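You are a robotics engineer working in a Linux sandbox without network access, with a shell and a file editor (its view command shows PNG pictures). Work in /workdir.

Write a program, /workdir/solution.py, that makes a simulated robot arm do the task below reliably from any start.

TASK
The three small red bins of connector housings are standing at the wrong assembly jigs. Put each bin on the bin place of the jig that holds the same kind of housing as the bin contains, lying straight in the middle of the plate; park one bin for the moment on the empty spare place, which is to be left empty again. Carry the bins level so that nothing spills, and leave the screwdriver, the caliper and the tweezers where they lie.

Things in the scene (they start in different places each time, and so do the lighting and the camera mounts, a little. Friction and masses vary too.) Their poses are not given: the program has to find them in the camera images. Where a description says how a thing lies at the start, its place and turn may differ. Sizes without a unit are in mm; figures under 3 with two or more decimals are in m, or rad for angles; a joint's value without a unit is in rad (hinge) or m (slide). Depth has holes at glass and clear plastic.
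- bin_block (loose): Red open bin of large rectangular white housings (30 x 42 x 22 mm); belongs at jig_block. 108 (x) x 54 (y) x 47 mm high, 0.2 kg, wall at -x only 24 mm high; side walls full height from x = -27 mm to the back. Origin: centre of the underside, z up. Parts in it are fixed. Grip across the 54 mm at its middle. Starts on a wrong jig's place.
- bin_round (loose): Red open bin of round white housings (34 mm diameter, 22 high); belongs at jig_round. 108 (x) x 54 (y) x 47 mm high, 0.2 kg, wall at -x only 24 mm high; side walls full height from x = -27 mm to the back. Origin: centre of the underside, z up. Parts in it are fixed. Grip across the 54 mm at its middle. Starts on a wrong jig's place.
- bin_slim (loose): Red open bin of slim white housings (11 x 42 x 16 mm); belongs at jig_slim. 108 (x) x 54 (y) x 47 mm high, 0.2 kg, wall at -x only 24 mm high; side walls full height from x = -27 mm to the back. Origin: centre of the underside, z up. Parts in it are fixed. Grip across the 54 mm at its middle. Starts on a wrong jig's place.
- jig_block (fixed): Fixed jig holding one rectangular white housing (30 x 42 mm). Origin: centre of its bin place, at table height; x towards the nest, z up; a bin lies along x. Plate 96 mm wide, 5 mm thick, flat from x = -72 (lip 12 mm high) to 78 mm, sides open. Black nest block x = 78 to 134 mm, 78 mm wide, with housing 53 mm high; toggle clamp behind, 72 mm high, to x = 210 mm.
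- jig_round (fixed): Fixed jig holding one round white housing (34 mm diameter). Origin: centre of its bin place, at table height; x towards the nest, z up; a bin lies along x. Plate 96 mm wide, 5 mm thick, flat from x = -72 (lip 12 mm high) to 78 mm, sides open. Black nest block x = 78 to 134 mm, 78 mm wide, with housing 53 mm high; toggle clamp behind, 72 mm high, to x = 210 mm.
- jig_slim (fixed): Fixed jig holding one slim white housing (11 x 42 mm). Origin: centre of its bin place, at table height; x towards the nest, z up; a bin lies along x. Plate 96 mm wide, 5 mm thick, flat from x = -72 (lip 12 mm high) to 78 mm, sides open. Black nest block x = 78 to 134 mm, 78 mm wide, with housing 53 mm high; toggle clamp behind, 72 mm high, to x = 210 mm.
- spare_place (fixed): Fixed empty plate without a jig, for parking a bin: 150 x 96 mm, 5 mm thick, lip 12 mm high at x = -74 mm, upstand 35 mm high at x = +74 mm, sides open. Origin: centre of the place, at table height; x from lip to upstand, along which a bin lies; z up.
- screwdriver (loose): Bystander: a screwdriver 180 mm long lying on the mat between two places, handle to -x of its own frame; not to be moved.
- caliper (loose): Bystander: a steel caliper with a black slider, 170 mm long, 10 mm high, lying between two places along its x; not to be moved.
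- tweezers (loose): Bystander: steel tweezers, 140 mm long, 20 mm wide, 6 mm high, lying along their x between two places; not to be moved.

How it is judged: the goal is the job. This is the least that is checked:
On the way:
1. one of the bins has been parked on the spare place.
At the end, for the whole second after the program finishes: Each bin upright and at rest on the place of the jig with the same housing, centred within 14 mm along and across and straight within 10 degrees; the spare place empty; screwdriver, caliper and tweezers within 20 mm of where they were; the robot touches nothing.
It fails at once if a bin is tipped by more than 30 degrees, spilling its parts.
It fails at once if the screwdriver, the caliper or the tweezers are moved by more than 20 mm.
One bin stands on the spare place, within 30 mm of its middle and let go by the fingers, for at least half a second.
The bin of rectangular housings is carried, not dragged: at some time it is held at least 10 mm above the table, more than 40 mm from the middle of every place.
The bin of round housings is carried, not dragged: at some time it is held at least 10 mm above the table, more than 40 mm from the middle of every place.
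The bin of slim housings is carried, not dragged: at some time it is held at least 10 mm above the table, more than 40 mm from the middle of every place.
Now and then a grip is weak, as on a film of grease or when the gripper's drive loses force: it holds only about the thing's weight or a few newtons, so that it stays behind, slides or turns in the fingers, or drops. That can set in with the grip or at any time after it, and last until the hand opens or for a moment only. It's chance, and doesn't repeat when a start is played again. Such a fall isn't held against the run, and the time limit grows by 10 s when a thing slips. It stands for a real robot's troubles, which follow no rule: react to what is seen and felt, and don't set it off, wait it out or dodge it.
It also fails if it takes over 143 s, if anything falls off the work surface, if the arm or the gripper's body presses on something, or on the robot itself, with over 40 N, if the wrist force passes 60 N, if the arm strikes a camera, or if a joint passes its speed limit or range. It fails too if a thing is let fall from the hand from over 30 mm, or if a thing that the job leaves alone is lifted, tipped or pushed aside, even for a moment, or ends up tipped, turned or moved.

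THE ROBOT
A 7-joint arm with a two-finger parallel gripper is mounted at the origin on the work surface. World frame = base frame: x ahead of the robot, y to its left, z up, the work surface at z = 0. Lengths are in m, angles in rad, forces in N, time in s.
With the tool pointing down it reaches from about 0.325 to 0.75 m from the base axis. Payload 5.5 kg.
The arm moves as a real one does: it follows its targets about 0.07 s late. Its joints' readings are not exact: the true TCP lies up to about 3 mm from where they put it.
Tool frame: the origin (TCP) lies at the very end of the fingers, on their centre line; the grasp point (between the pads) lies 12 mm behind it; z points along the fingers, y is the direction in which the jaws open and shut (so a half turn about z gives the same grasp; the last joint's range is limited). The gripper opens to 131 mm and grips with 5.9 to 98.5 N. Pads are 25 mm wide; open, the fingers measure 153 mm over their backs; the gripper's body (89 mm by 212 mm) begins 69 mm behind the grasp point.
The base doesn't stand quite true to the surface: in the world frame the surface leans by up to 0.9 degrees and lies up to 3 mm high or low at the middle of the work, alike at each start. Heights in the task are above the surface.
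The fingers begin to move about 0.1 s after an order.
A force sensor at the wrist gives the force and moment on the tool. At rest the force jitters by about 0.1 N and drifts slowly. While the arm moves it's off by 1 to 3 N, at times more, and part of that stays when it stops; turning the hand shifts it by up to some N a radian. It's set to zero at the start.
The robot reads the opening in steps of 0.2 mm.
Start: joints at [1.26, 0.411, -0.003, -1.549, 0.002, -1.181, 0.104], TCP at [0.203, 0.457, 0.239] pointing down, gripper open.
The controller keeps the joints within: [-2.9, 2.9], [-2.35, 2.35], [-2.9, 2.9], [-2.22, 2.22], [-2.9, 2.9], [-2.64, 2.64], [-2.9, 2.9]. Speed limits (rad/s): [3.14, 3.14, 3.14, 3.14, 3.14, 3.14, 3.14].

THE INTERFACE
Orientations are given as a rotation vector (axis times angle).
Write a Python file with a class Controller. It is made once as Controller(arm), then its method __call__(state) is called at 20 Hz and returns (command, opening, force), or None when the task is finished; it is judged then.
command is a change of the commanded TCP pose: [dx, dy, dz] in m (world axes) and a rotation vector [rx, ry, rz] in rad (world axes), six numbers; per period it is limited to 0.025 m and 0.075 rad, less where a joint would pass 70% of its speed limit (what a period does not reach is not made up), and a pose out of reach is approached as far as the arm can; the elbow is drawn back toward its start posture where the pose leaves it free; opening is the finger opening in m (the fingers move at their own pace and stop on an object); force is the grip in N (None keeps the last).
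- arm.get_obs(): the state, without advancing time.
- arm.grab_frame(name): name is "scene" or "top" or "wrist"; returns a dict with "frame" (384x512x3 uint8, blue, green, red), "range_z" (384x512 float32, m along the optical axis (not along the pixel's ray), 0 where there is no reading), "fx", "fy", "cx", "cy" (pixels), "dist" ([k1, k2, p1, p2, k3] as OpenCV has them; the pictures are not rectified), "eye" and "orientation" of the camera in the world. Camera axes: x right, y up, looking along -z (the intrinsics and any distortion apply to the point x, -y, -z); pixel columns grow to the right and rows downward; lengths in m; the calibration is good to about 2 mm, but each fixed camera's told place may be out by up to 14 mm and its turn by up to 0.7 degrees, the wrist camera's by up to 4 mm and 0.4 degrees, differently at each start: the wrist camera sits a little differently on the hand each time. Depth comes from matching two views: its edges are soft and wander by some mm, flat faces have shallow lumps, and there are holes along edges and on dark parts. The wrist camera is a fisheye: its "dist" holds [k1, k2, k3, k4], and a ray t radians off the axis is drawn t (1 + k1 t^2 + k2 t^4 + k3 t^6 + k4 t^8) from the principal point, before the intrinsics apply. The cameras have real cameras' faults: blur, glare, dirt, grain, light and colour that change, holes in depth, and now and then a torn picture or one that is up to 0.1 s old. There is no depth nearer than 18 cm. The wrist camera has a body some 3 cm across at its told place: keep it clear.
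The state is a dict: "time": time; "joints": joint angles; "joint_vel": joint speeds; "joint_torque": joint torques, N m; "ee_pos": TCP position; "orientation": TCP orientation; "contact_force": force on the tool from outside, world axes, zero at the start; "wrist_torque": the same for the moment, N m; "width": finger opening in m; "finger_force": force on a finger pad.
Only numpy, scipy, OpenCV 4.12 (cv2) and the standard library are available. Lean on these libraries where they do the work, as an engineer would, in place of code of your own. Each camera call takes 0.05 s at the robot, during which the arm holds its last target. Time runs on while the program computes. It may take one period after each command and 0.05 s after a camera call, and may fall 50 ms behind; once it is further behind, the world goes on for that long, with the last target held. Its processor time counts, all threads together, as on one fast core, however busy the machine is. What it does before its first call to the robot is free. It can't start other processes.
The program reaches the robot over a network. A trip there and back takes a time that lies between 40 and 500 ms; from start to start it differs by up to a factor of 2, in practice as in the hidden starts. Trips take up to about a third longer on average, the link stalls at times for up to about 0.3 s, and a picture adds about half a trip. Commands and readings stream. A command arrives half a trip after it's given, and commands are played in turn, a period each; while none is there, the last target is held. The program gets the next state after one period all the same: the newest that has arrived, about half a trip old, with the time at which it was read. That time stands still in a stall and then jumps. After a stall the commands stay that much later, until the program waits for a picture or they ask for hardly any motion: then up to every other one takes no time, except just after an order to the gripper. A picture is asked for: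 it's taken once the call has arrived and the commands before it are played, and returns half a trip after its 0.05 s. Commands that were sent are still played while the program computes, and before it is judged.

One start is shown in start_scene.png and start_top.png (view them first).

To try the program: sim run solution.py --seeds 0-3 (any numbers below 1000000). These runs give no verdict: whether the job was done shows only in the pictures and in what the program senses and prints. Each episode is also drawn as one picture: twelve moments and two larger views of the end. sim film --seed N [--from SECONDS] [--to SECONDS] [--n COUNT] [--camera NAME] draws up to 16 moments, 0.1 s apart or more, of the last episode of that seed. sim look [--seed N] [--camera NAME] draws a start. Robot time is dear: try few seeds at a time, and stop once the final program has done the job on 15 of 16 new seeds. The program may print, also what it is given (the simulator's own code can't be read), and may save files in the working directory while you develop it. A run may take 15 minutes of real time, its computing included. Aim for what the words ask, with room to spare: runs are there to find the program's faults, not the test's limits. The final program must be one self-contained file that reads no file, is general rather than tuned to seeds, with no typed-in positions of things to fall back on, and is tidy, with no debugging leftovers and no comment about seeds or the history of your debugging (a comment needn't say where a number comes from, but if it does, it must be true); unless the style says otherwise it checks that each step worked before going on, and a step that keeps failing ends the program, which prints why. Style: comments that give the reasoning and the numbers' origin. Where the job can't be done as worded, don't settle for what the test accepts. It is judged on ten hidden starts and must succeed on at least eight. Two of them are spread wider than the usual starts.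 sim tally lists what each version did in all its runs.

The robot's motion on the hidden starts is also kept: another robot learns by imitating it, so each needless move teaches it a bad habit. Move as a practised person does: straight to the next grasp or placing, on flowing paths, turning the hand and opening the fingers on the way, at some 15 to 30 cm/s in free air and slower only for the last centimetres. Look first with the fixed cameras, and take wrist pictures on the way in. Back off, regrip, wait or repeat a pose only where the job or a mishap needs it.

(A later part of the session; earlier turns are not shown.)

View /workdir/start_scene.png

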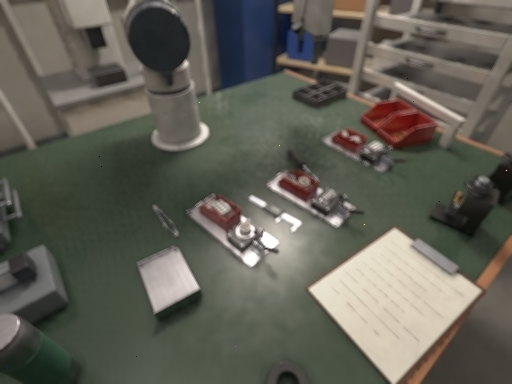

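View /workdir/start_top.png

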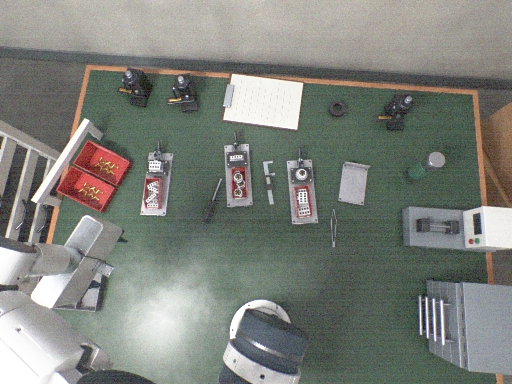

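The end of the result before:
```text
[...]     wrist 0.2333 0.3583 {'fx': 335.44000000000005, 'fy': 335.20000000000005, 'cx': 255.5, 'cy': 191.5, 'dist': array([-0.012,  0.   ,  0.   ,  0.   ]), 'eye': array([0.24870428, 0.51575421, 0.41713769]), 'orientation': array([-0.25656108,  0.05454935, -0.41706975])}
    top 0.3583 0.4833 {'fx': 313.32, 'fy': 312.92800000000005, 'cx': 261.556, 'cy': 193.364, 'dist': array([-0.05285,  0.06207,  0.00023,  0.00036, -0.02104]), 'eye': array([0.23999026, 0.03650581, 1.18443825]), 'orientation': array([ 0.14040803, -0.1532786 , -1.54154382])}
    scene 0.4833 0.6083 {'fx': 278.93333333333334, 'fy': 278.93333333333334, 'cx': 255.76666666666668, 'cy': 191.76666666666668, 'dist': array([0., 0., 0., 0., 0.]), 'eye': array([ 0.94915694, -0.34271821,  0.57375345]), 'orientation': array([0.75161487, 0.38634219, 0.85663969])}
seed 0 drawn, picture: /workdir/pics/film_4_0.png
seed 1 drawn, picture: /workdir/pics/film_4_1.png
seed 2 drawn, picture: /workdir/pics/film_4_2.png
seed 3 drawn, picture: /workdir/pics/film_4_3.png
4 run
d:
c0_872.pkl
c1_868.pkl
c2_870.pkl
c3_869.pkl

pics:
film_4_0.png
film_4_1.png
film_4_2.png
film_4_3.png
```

```bash
cd /workdir; cat > v.py <<'E'
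import pickle,glob,cv2,numpy as np
rows=[]
for i,p in enumerate(sorted(glob.glob('d/c*.pkl'))):
    o=pickle.load(open(p,'rb'))
    print(p,o['top'][0]['eye'])
    rows.append(np.hstack([o[c][0]['frame'] for c in ['top','scene','wrist']]))
cv2.imwrite('a.png',np.vstack(rows))
o=pickle.load(open(sorted(glob.glob('d/c*.pkl'))[0],'rb'))
E
python3 v.py
```

View /workdir/a.png

```text
d/c0_872.pkl [0.23999026 0.03650581 1.18443825]
d/c1_868.pkl [0.22789103 0.05281411 1.18501371]
d/c2_870.pkl [0.2094567  0.03951524 1.17091358]
d/c3_869.pkl [0.23686539 0.0257481  1.1563855 ]
```

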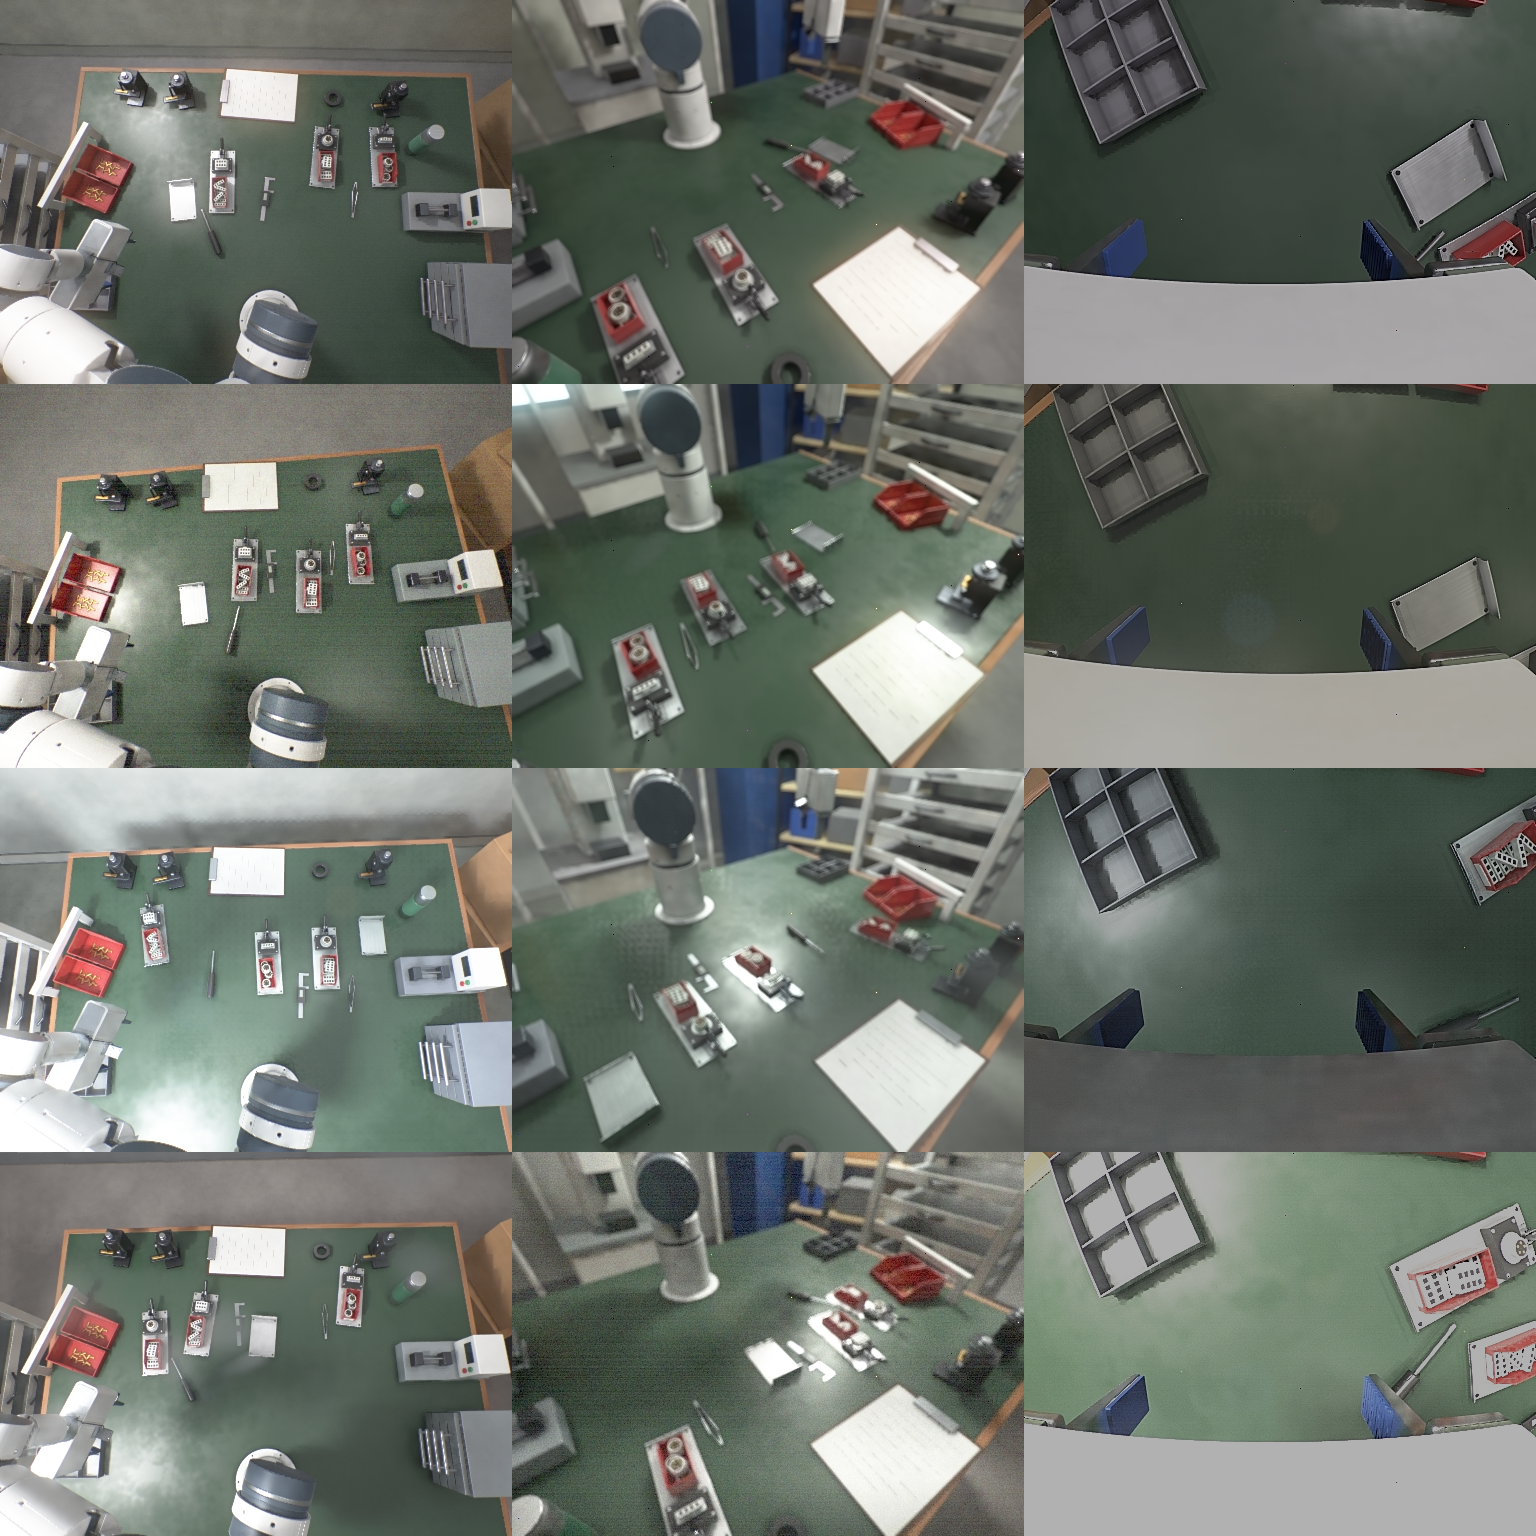

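```bash
cd /workdir; cat > g.py <<'E'
import pickle,glob,cv2,numpy as np
from scipy.spatial.transform import Rotation as Rot
def rays(f):
    u,v=np.meshgrid(np.arange(512.),np.arange(384.))
    p=np.stack([u,v],-1).reshape(-1,1,2)
    K=np.array([[f['fx'],0,f['cx']],[0,f['fy'],f['cy']],[0,0,1]])
    d=np.array(f['dist'],float)
    n=cv2.fisheye.undistortPoints(p,K,d) if len(d)==4 else cv2.undistortPoints(p,K,d)
    n=n.reshape(384,512,2)
    return np.dstack([n[...,0],-n[...,1],-np.ones((384,512))])
def cloud(f):
    R=Rot.from_rotvec(f['orientation']).as_matrix()
    P=(rays(f)*f['range_z'][...,None])@R.T+f['eye']
    P[f['range_z']<=0]=np.nan
    return P
def proj(f,P):
    R=Rot.from_rotvec(f['orientation']).as_matrix()
    c=(P-f['eye'])@R
    x=c[...,0]/-c[...,2];y=c[...,1]/c[...,2]
    d=f['dist'];r2=x*x+y*y
    if len(d)==4:
        r=np.sqrt(r2)+1e-9;t=np.arctan(r);s=t*(1+d[0]*t*t)/r;x=x*s;y=y*s
    else:
        s=1+d[0]*r2+d[1]*r2**2+d[4]*r2**3
        x,y=x*s+2*d[2]*x*y+d[3]*(r2+2*x*x),y*s+d[2]*(r2+2*y*y)+2*d[3]*x*y
    return (x*f['fx']+f['cx']).astype('f4'),(y*f['fy']+f['cy']).astype('f4')
def ortho(f,z,x0=.25,x1=.8,y0=-.55,y1=.55,r=.0012):
    Y,X=np.meshgrid(np.arange(y1,y0,-r),np.arange(x1,x0,-r))
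    u,v=proj(f,np.dstack([X,Y,np.full_like(X,z)]))
    h=cloud(f)[...,2].astype('f4')
    H=cv2.remap(h,u,v,cv2.INTER_NEAREST)
    hc=cv2.applyColorMap(np.clip((np.nan_to_num(H)+.02)/.09*255,0,255).astype('u1'),cv2.COLORMAP_JET);hc[np.isnan(H)]=0
    return cv2.remap(f['frame'],u,v,cv2.INTER_CUBIC),hc
if __name__=='__main__':
  for cam in ['top','scene']:
    rows=[]
    for i,p in enumerate(sorted(glob.glob('d/c*.pkl'))):
        o=pickle.load(open(p,'rb'))
        rows.append(np.hstack(ortho(o[cam][0],.02)))
    cv2.imwrite(cam+'.png',np.vstack(rows))
E
python3 g.py
```

View /workdir/top.png

View /workdir/scene.png

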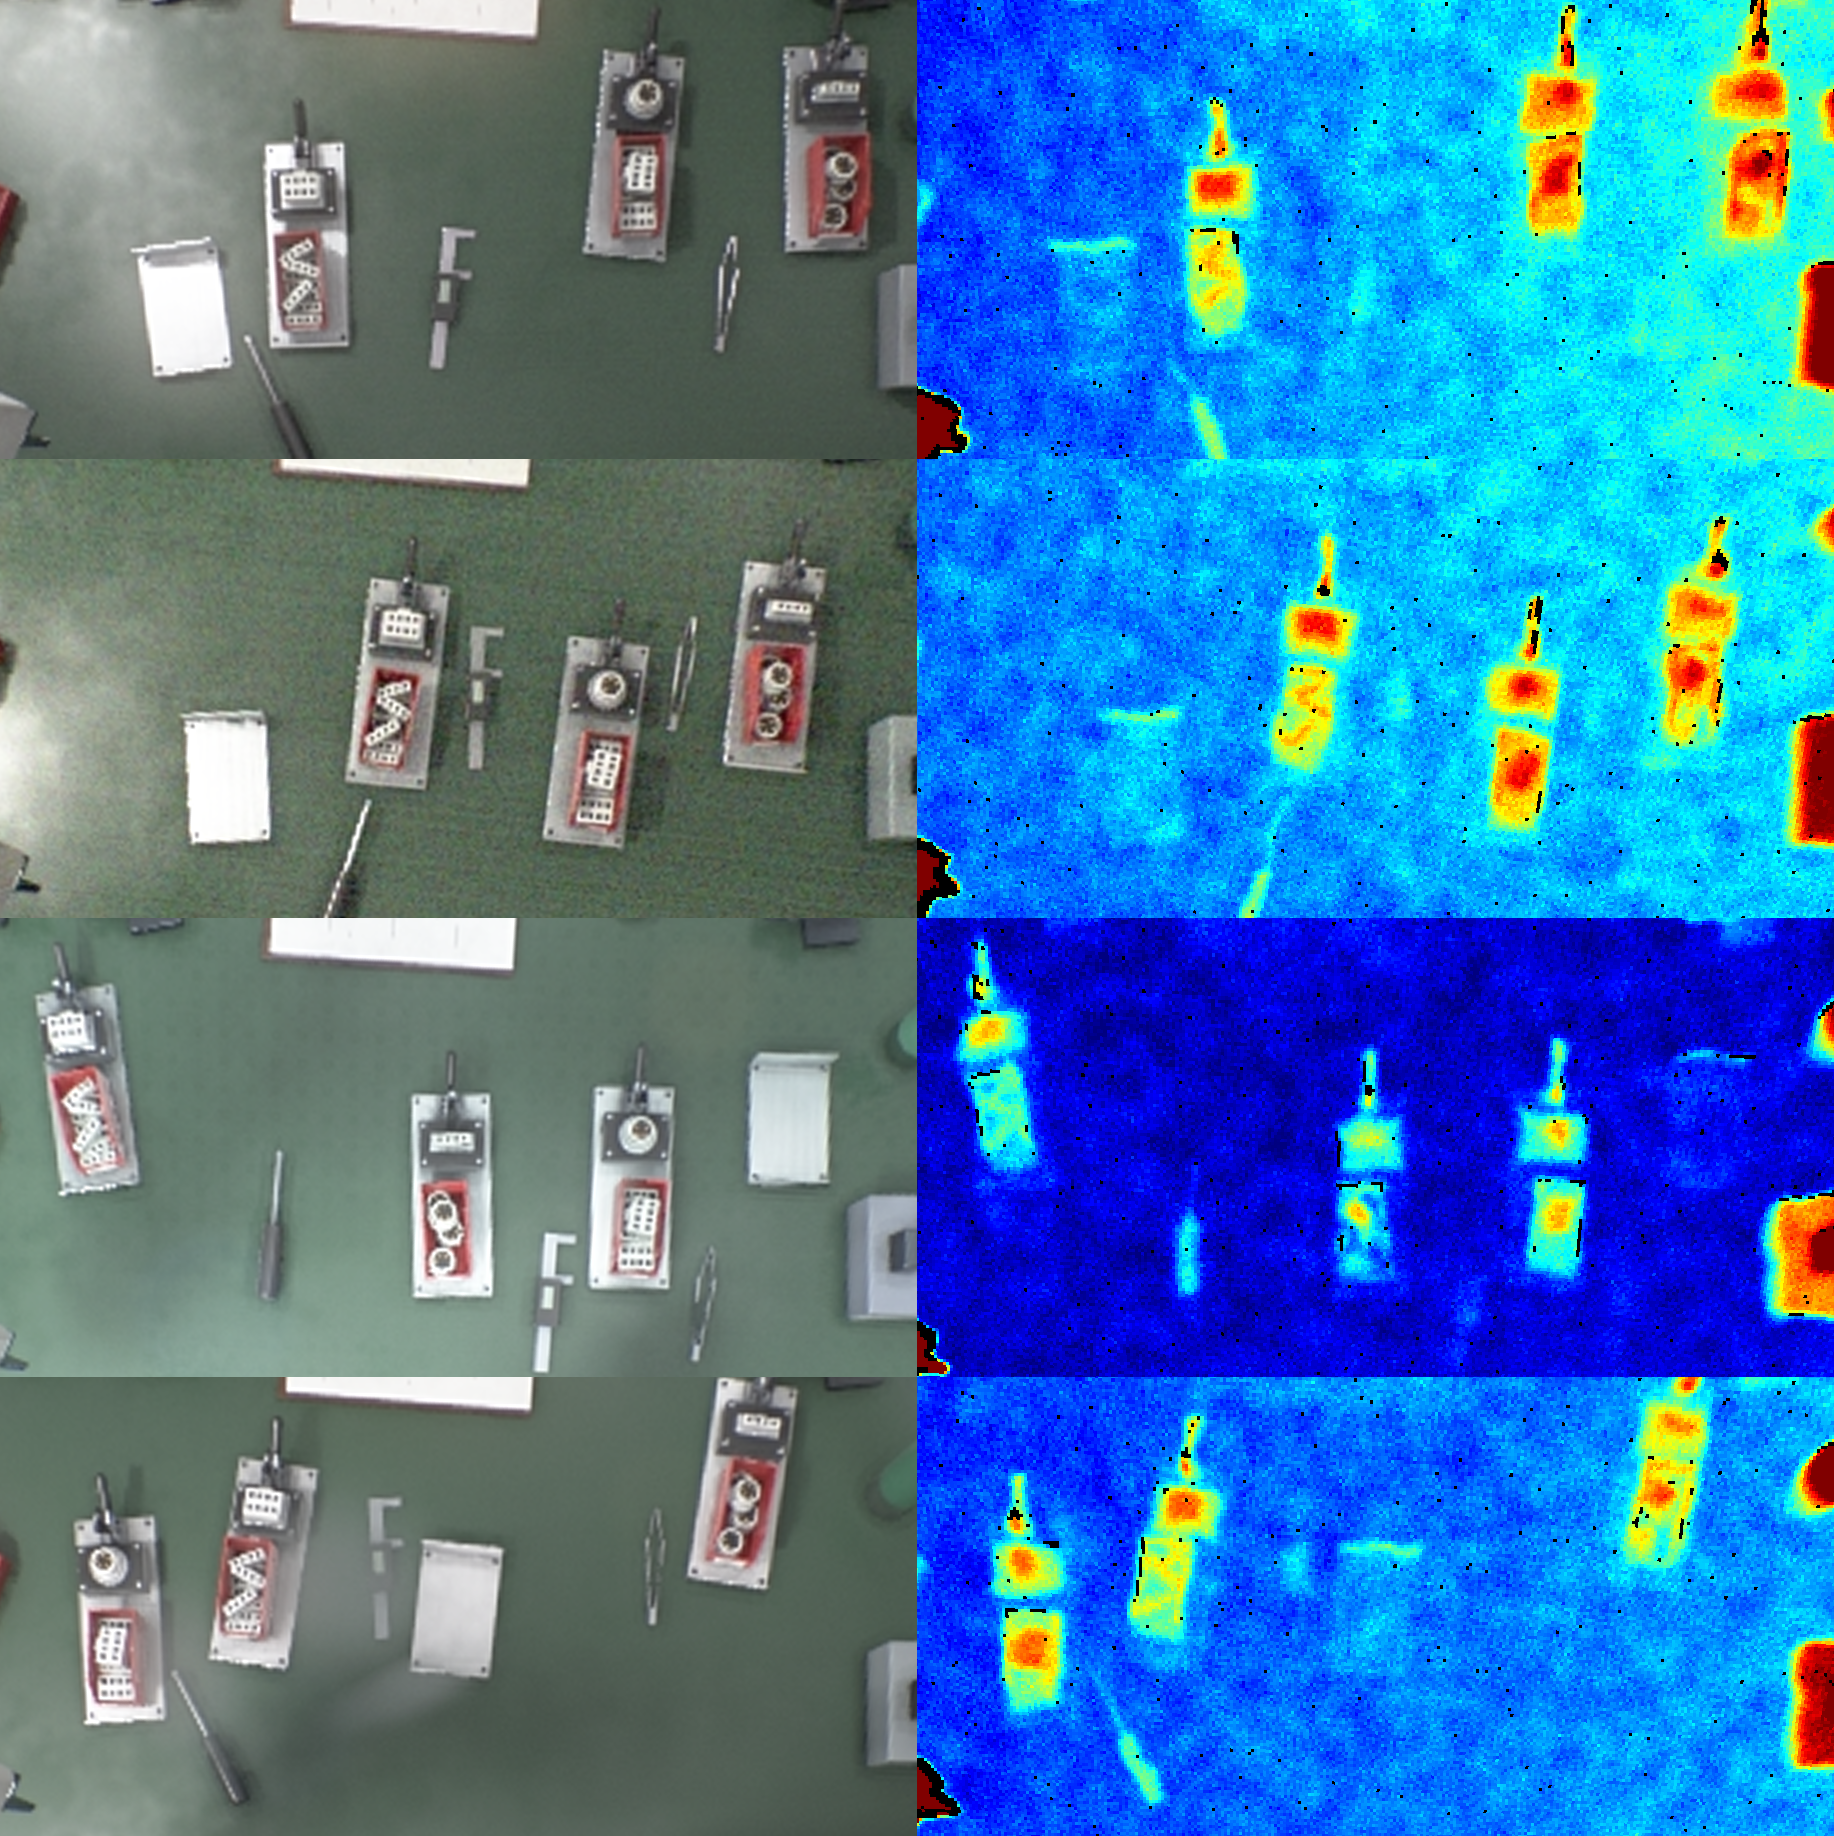

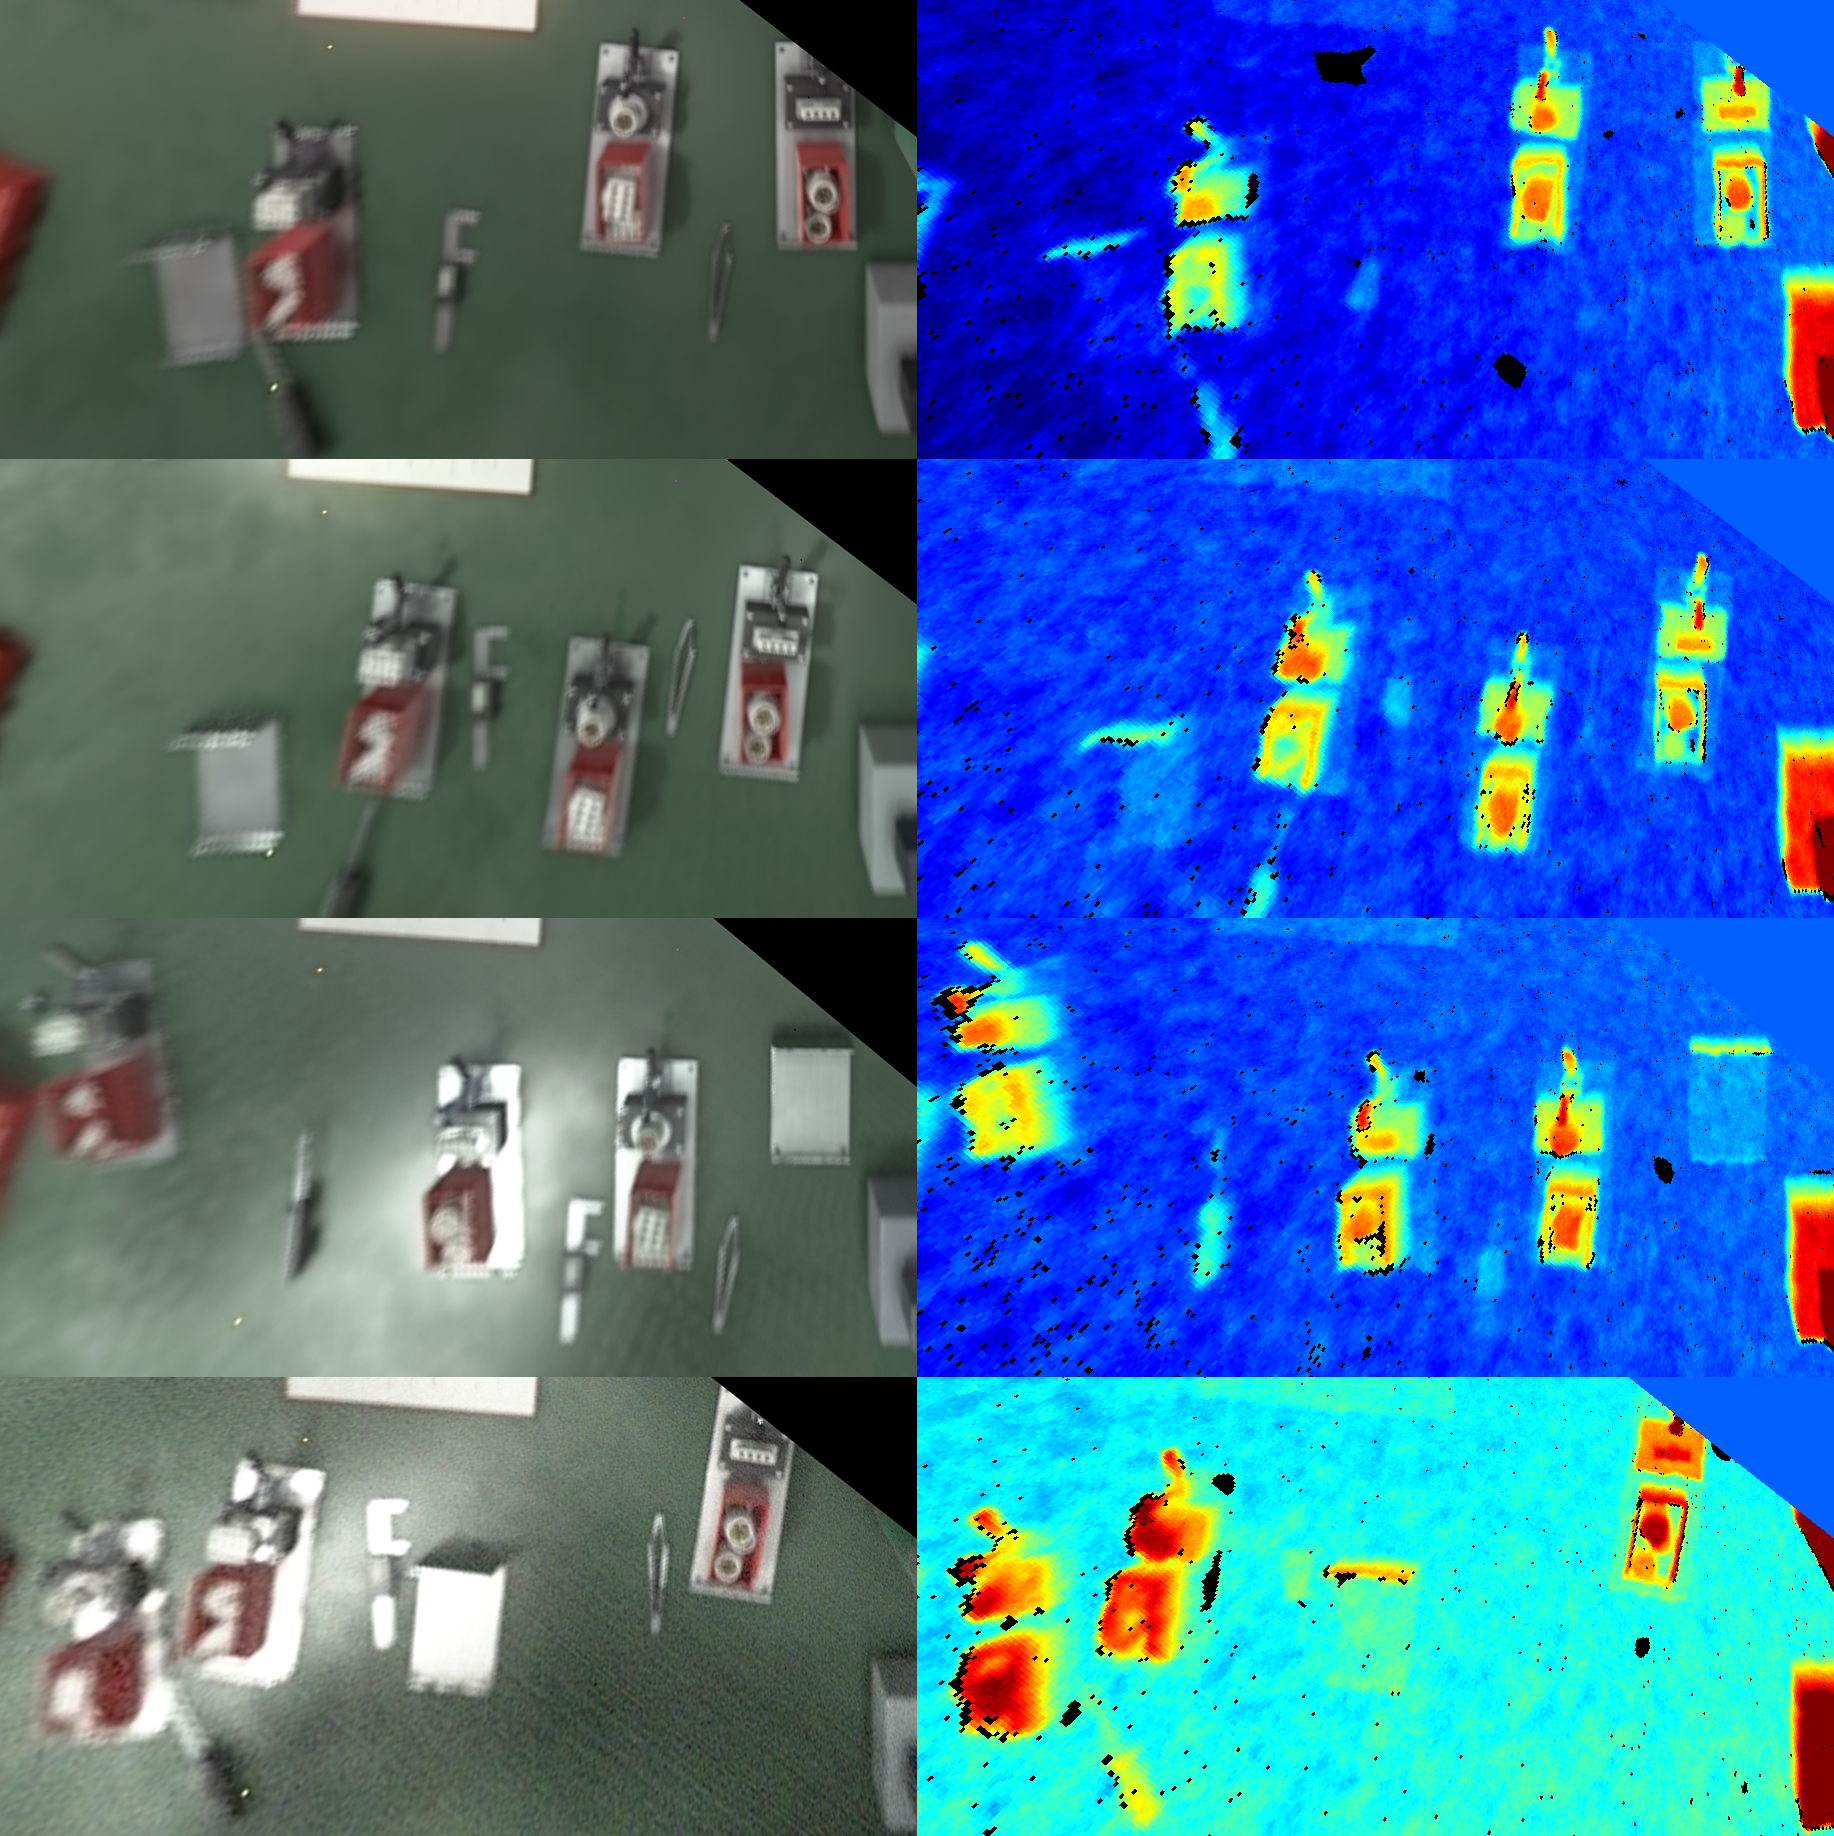

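```bash
cd /workdir; cat > exp.py <<'E'
import numpy as np, pickle, os, cv2
from scipy.spatial.transform import Rotation as Rot
E
sed -n '3,16p' g.py >> exp.py; cat >> exp.py <<'E'
def down(yaw): return Rot.from_euler('z',yaw)*Rot.from_rotvec([np.pi,0,0])
class Controller:
    def __init__(s, arm):
        s.arm=arm; s.g=None; s.log=[]; s.pics=[]; s.w=0.09; s.f=25
    def __call__(s, st):
        s.st=st
        if s.g is None:
            s.p=st['ee_pos'].copy(); s.R=Rot.from_rotvec(st['orientation']); s.g=s.run()
        s.log.append((st,s.p.copy(),s.R.as_rotvec(),s.w))
        try: d=next(s.g)
        except StopIteration:
            pickle.dump((s.log,s.pics),open('d/e%d.pkl'%os.getpid(),'wb')); return None
        return d,s.w,s.f
    def pic(s,c,tag):
        f=s.arm.grab_frame(c); s.pics.append((tag,c,f,s.st,s.arm.get_obs(),s.p.copy())); return f
    def mv(s,p,yaw,v=.2,mid=False):
        p0=s.p.copy();R0=s.R;r=(down(yaw)*R0.inv()).as_rotvec()
        n=int(max(np.linalg.norm(p-p0)/v*1.5,np.linalg.norm(r)/.7,.3)*20);u0=0
        for i in range(1,n+1):
            t=i/n;u=t*t*(3-2*t);d=np.r_[(p-p0),r]*(u-u0);u0=u
            s.p=s.p+d[:3];s.R=Rot.from_rotvec(d[3:])*s.R
            yield d
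            if mid and i==int(n*.7): s.pic('wrist','moving')
    def wait(s,n):
        for i in range(n): yield np.zeros(6)
    def run(s):
        f=s.pic('top','top'); P=cloud(f); im=f['frame'].astype(float)
        red=(im[...,2]>1.4*im[...,1])&(im[...,2]>1.4*im[...,0])&(P[...,0]>.3)&(P[...,0]<.72)&(abs(P[...,1])<.5)
        n,l=cv2.connectedComponents(cv2.dilate(red.astype('u1'),np.ones((5,5))))
        B=[]
        for i in range(1,n):
            q=P[(l==i)&red][:,:2].astype('f4')
            if len(q)>40:
                c,wh,a=cv2.minAreaRect(q); a=np.radians((a+45)%90-45); B.append((*c,a)); print(c,wh,a)
        B.sort(key=lambda b:-b[1])
        for k,(x,y,a) in enumerate(B):
            yield from s.mv(np.array([x,y,.17]),a,.25,True); s.pic('wrist','h17now'); yield from s.wait(5); s.pic('wrist','h17')
            yield from s.mv(np.array([x,y,.11]),a); yield from s.wait(4); s.pic('wrist','h11')
            if k==1:
                s.w=.11
                yield from s.mv(np.array([x,y,.028]),a,.1); yield from s.wait(4); s.pic('wrist','open')
                s.w=0; yield from s.wait(25); s.pic('wrist','closed')
                yield from s.mv(np.array([x,y,.06]),a,.1); yield from s.wait(4); s.pic('wrist','held6')
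                yield from s.mv(np.array([x,y,.12]),a,.1); yield from s.wait(4); s.pic('wrist','held12');s.pic('scene','held12');s.pic('top','held12')
                yield from s.mv(np.array([x,y,.034]),a,.1); yield from s.wait(4)
                f0=s.st['contact_force'][2]
                for i in range(16):
                    if s.st['contact_force'][2]>f0+5: break
                    s.p=s.p-[0,0,.001]; yield np.array([0,0,-.001,0,0,0])
                yield from s.wait(8)
                s.w=.09; yield from s.wait(14); s.pic('wrist','rel')
                yield from s.mv(np.array([x,y,.11]),a)
E
sim run exp.py --seeds 0; cat > v2.py <<'E'
import pickle,glob,cv2,numpy as np
log,pics=pickle.load(open(sorted(glob.glob('d/e*.pkl'))[-1],'rb'))
ims=[]
for tag,c,f,st,st2,p in pics:
    if c=='wrist' and tag!='h17now' or tag=='held12':
        im=f['frame'].copy();cv2.putText(im,tag,(5,370),0,.8,(0,255,255),2);ims.append(im)
    print(tag,c,st['time'],st2['time'],(f['eye']-st2['ee_pos']).round(4),(st2['ee_pos']-p).round(4),(f['eye']-p).round(4))
while len(ims)%4: ims.append(ims[0]*0)
cv2.imwrite('a.png',np.vstack([np.hstack(ims[i:i+4]) for i in range(0,len(ims),4)]))
E
python3 v2.py
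```

View /workdir/a.png

```text
seed 0: stopped at 0.00 s: the program stopped with an error, or used up its computing time (0.0 s)
  peaks (forces smoothed over 0.04 s; joint_speed as a share of its limit): {'wrist_N': 0.0, 'joint_speed': 0.0}
  printed:
    Traceback (most recent call last):
      File "/workdir/exp.py", line 17
        def down(yaw): return Rot.from_euler('z',yaw)*Rot.from_rotvec([np.pi,0,0])
        ^^^
    IndentationError: expected an indented block after function definition on line 16
1 run
Traceback (most recent call last):
  File "/workdir/v2.py", line 2, in <module>
    log,pics=pickle.load(open(sorted(glob.glob('d/e*.pkl'))[-1],'rb'))
                              ~~~~~~~~~~~~~~~~~~~~~~~~~~~~~^^^^
IndexError: list index out of range
```

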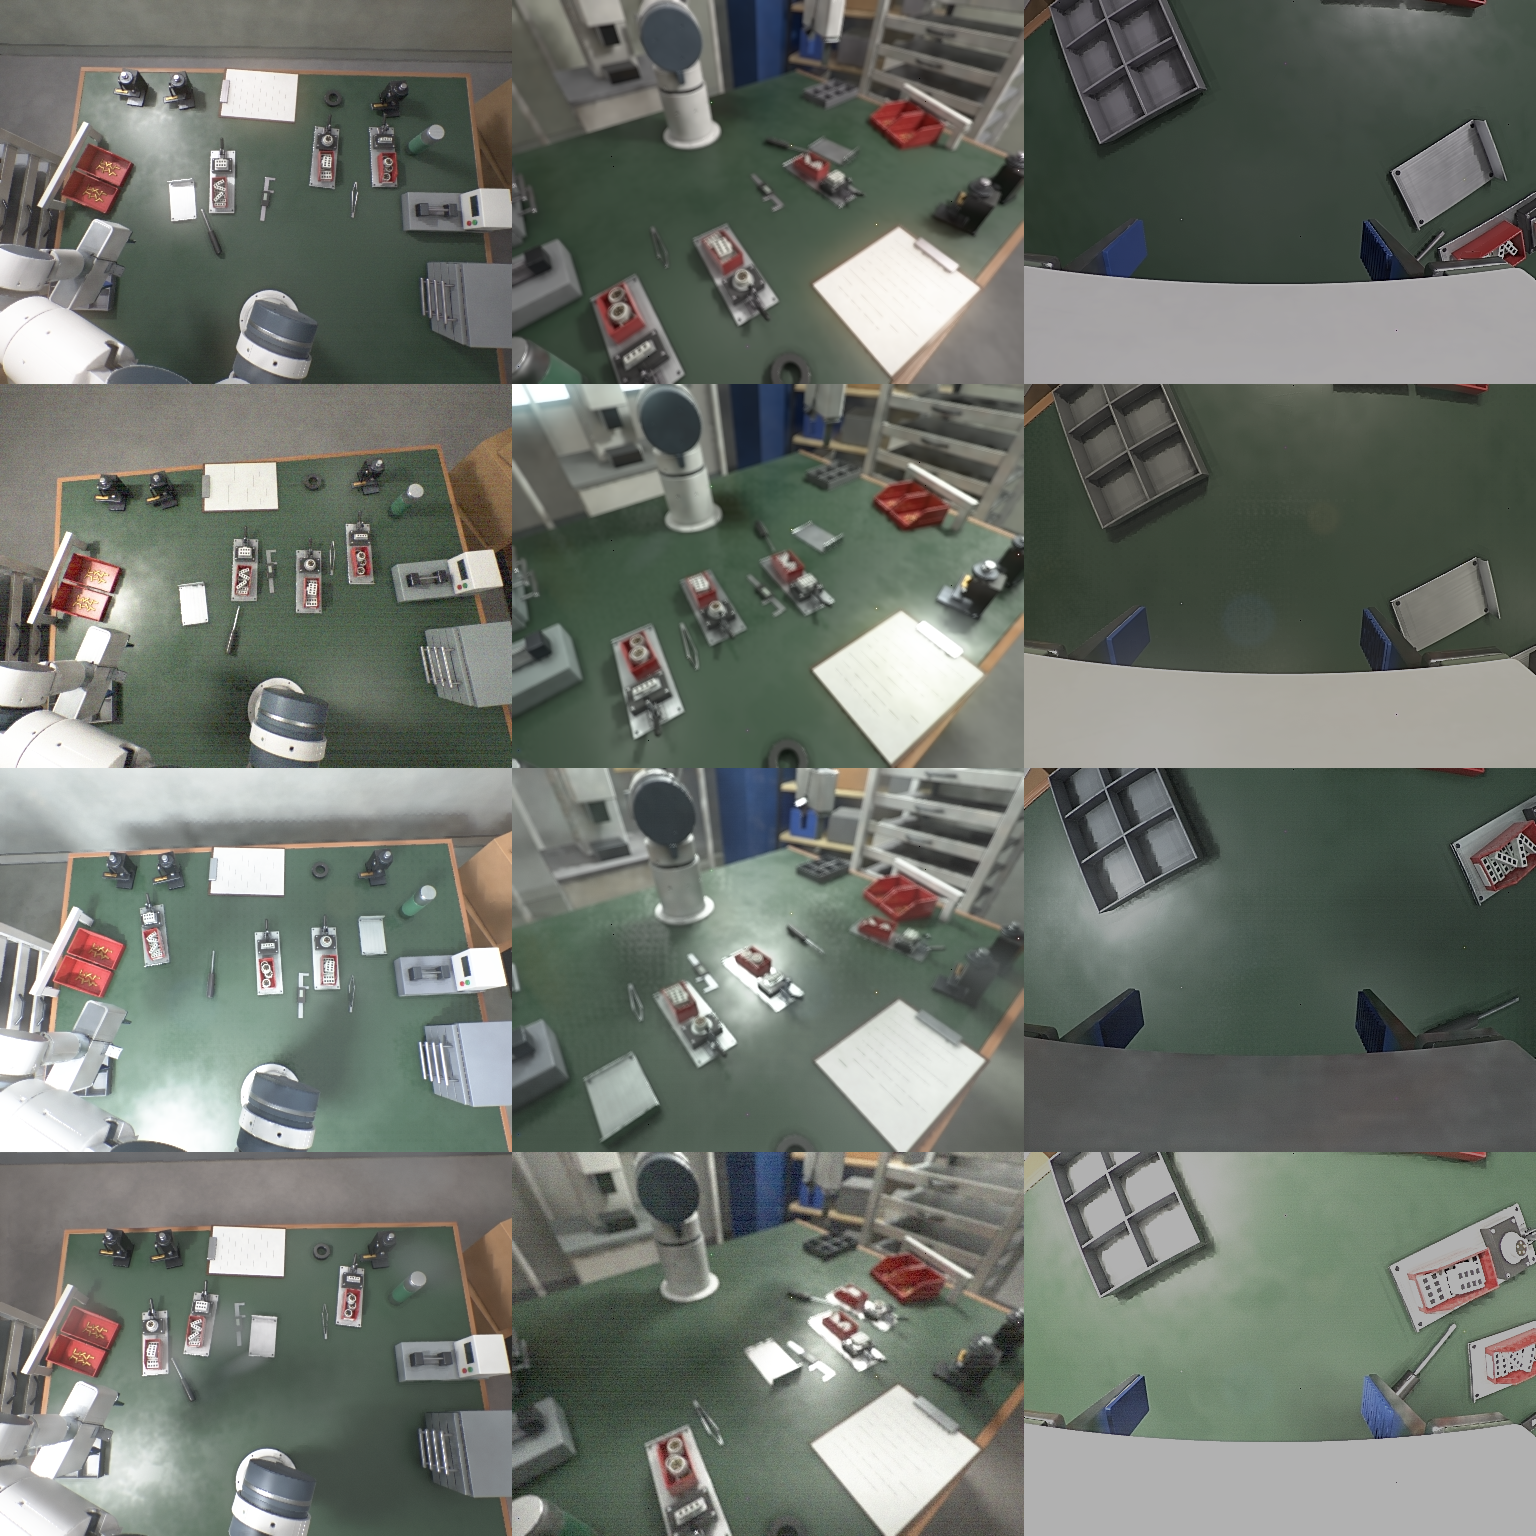

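```bash
cd /workdir; sed -i '16d' exp.py; python3 -c "import exp" && sim run exp.py --seeds 0 && python3 v2.py
```

View /workdir/a.png

```text
seed 0: ran (19.82 s)
  peaks (forces smoothed over 0.04 s; joint_speed as a share of its limit): {'wrist_N': 24.11, 'joint_speed': 0.2}
  printed:
    (0.638481080532074, -0.33729344606399536) (0.058011703193187714, 0.12064916640520096) -0.1723191725433046
    (0.5738848447799683, 0.27003130316734314) (0.04517883434891701, 0.08996047079563141) -0.7242198270990663
seed 0 drawn, picture: /workdir/pics/film_6_0.png
1 run
top top 0.0 0.1167 [ 0.0356 -0.4282  0.9202] [ 0. -0.  0.] [ 0.0356 -0.4282  0.9203]
moving wrist 1.9667 2.15 [ 0.0525 -0.0272  0.1851] [ 0.0052 -0.0002  0.0006] [ 0.0578 -0.0274  0.1856]
h17now wrist 2.95 3.1083 [ 0.0424 -0.0621  0.1827] [0.0019 0.0029 0.0016] [ 0.0442 -0.0592  0.1843]
h17 wrist 3.35 3.5 [ 0.0438 -0.0609  0.1811] [0.0016 0.0029 0.0012] [ 0.0454 -0.058   0.1823]
h11 wrist 4.15 4.3 [ 0.0439 -0.0616  0.1841] [0.0017 0.0026 0.0014] [ 0.0456 -0.059   0.1855]
moving wrist 6.8417 7.0 [ 0.0623 -0.0216  0.1816] [ 0.0009 -0.002   0.0057] [ 0.0632 -0.0236  0.1872]
h17now wrist 8.1 8.25 [ 0.069  -0.0297  0.1819] [0.0022 0.0033 0.0022] [ 0.0711 -0.0264  0.1842]
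h17 wrist 8.4917 8.6417 [ 0.0691 -0.0299  0.1821] [0.0024 0.0031 0.0023] [ 0.0715 -0.0268  0.1843]
h11 wrist 9.2333 9.3917 [ 0.0697 -0.0308  0.1835] [0.0013 0.0017 0.0011] [ 0.071  -0.0291  0.1846]
open wrist 10.7833 10.9417 [ 0.0692 -0.0304  0.1823] [0.0019 0.0031 0.002 ] [ 0.0712 -0.0273  0.1844]
closed wrist 12.1917 12.3417 [ 0.0692 -0.0301  0.182 ] [0.0018 0.0026 0.0022] [ 0.0709 -0.0275  0.1842]
held6 wrist 12.9917 13.1333 [ 0.0686 -0.03    0.1817] [0.0029 0.0033 0.0036] [ 0.0715 -0.0267  0.1854]
held12 wrist 14.1833 14.3333 [ 0.0689 -0.0301  0.1816] [0.0024 0.0031 0.0027] [ 0.0713 -0.027   0.1844]
held12 scene 14.1833 14.4833 [ 0.2898 -0.0071  0.4714] [0.0023 0.003  0.0027] [ 0.2921 -0.0042  0.474 ]
held12 top 14.1833 14.6167 [-0.4038  0.3602  1.0339] [0.0022 0.0029 0.0025] [-0.4016  0.363   1.0364]
rel wrist 17.6667 17.85 [ 0.0691 -0.0301  0.1821] [0.0021 0.0027 0.0024] [ 0.0712 -0.0274  0.1844]
```

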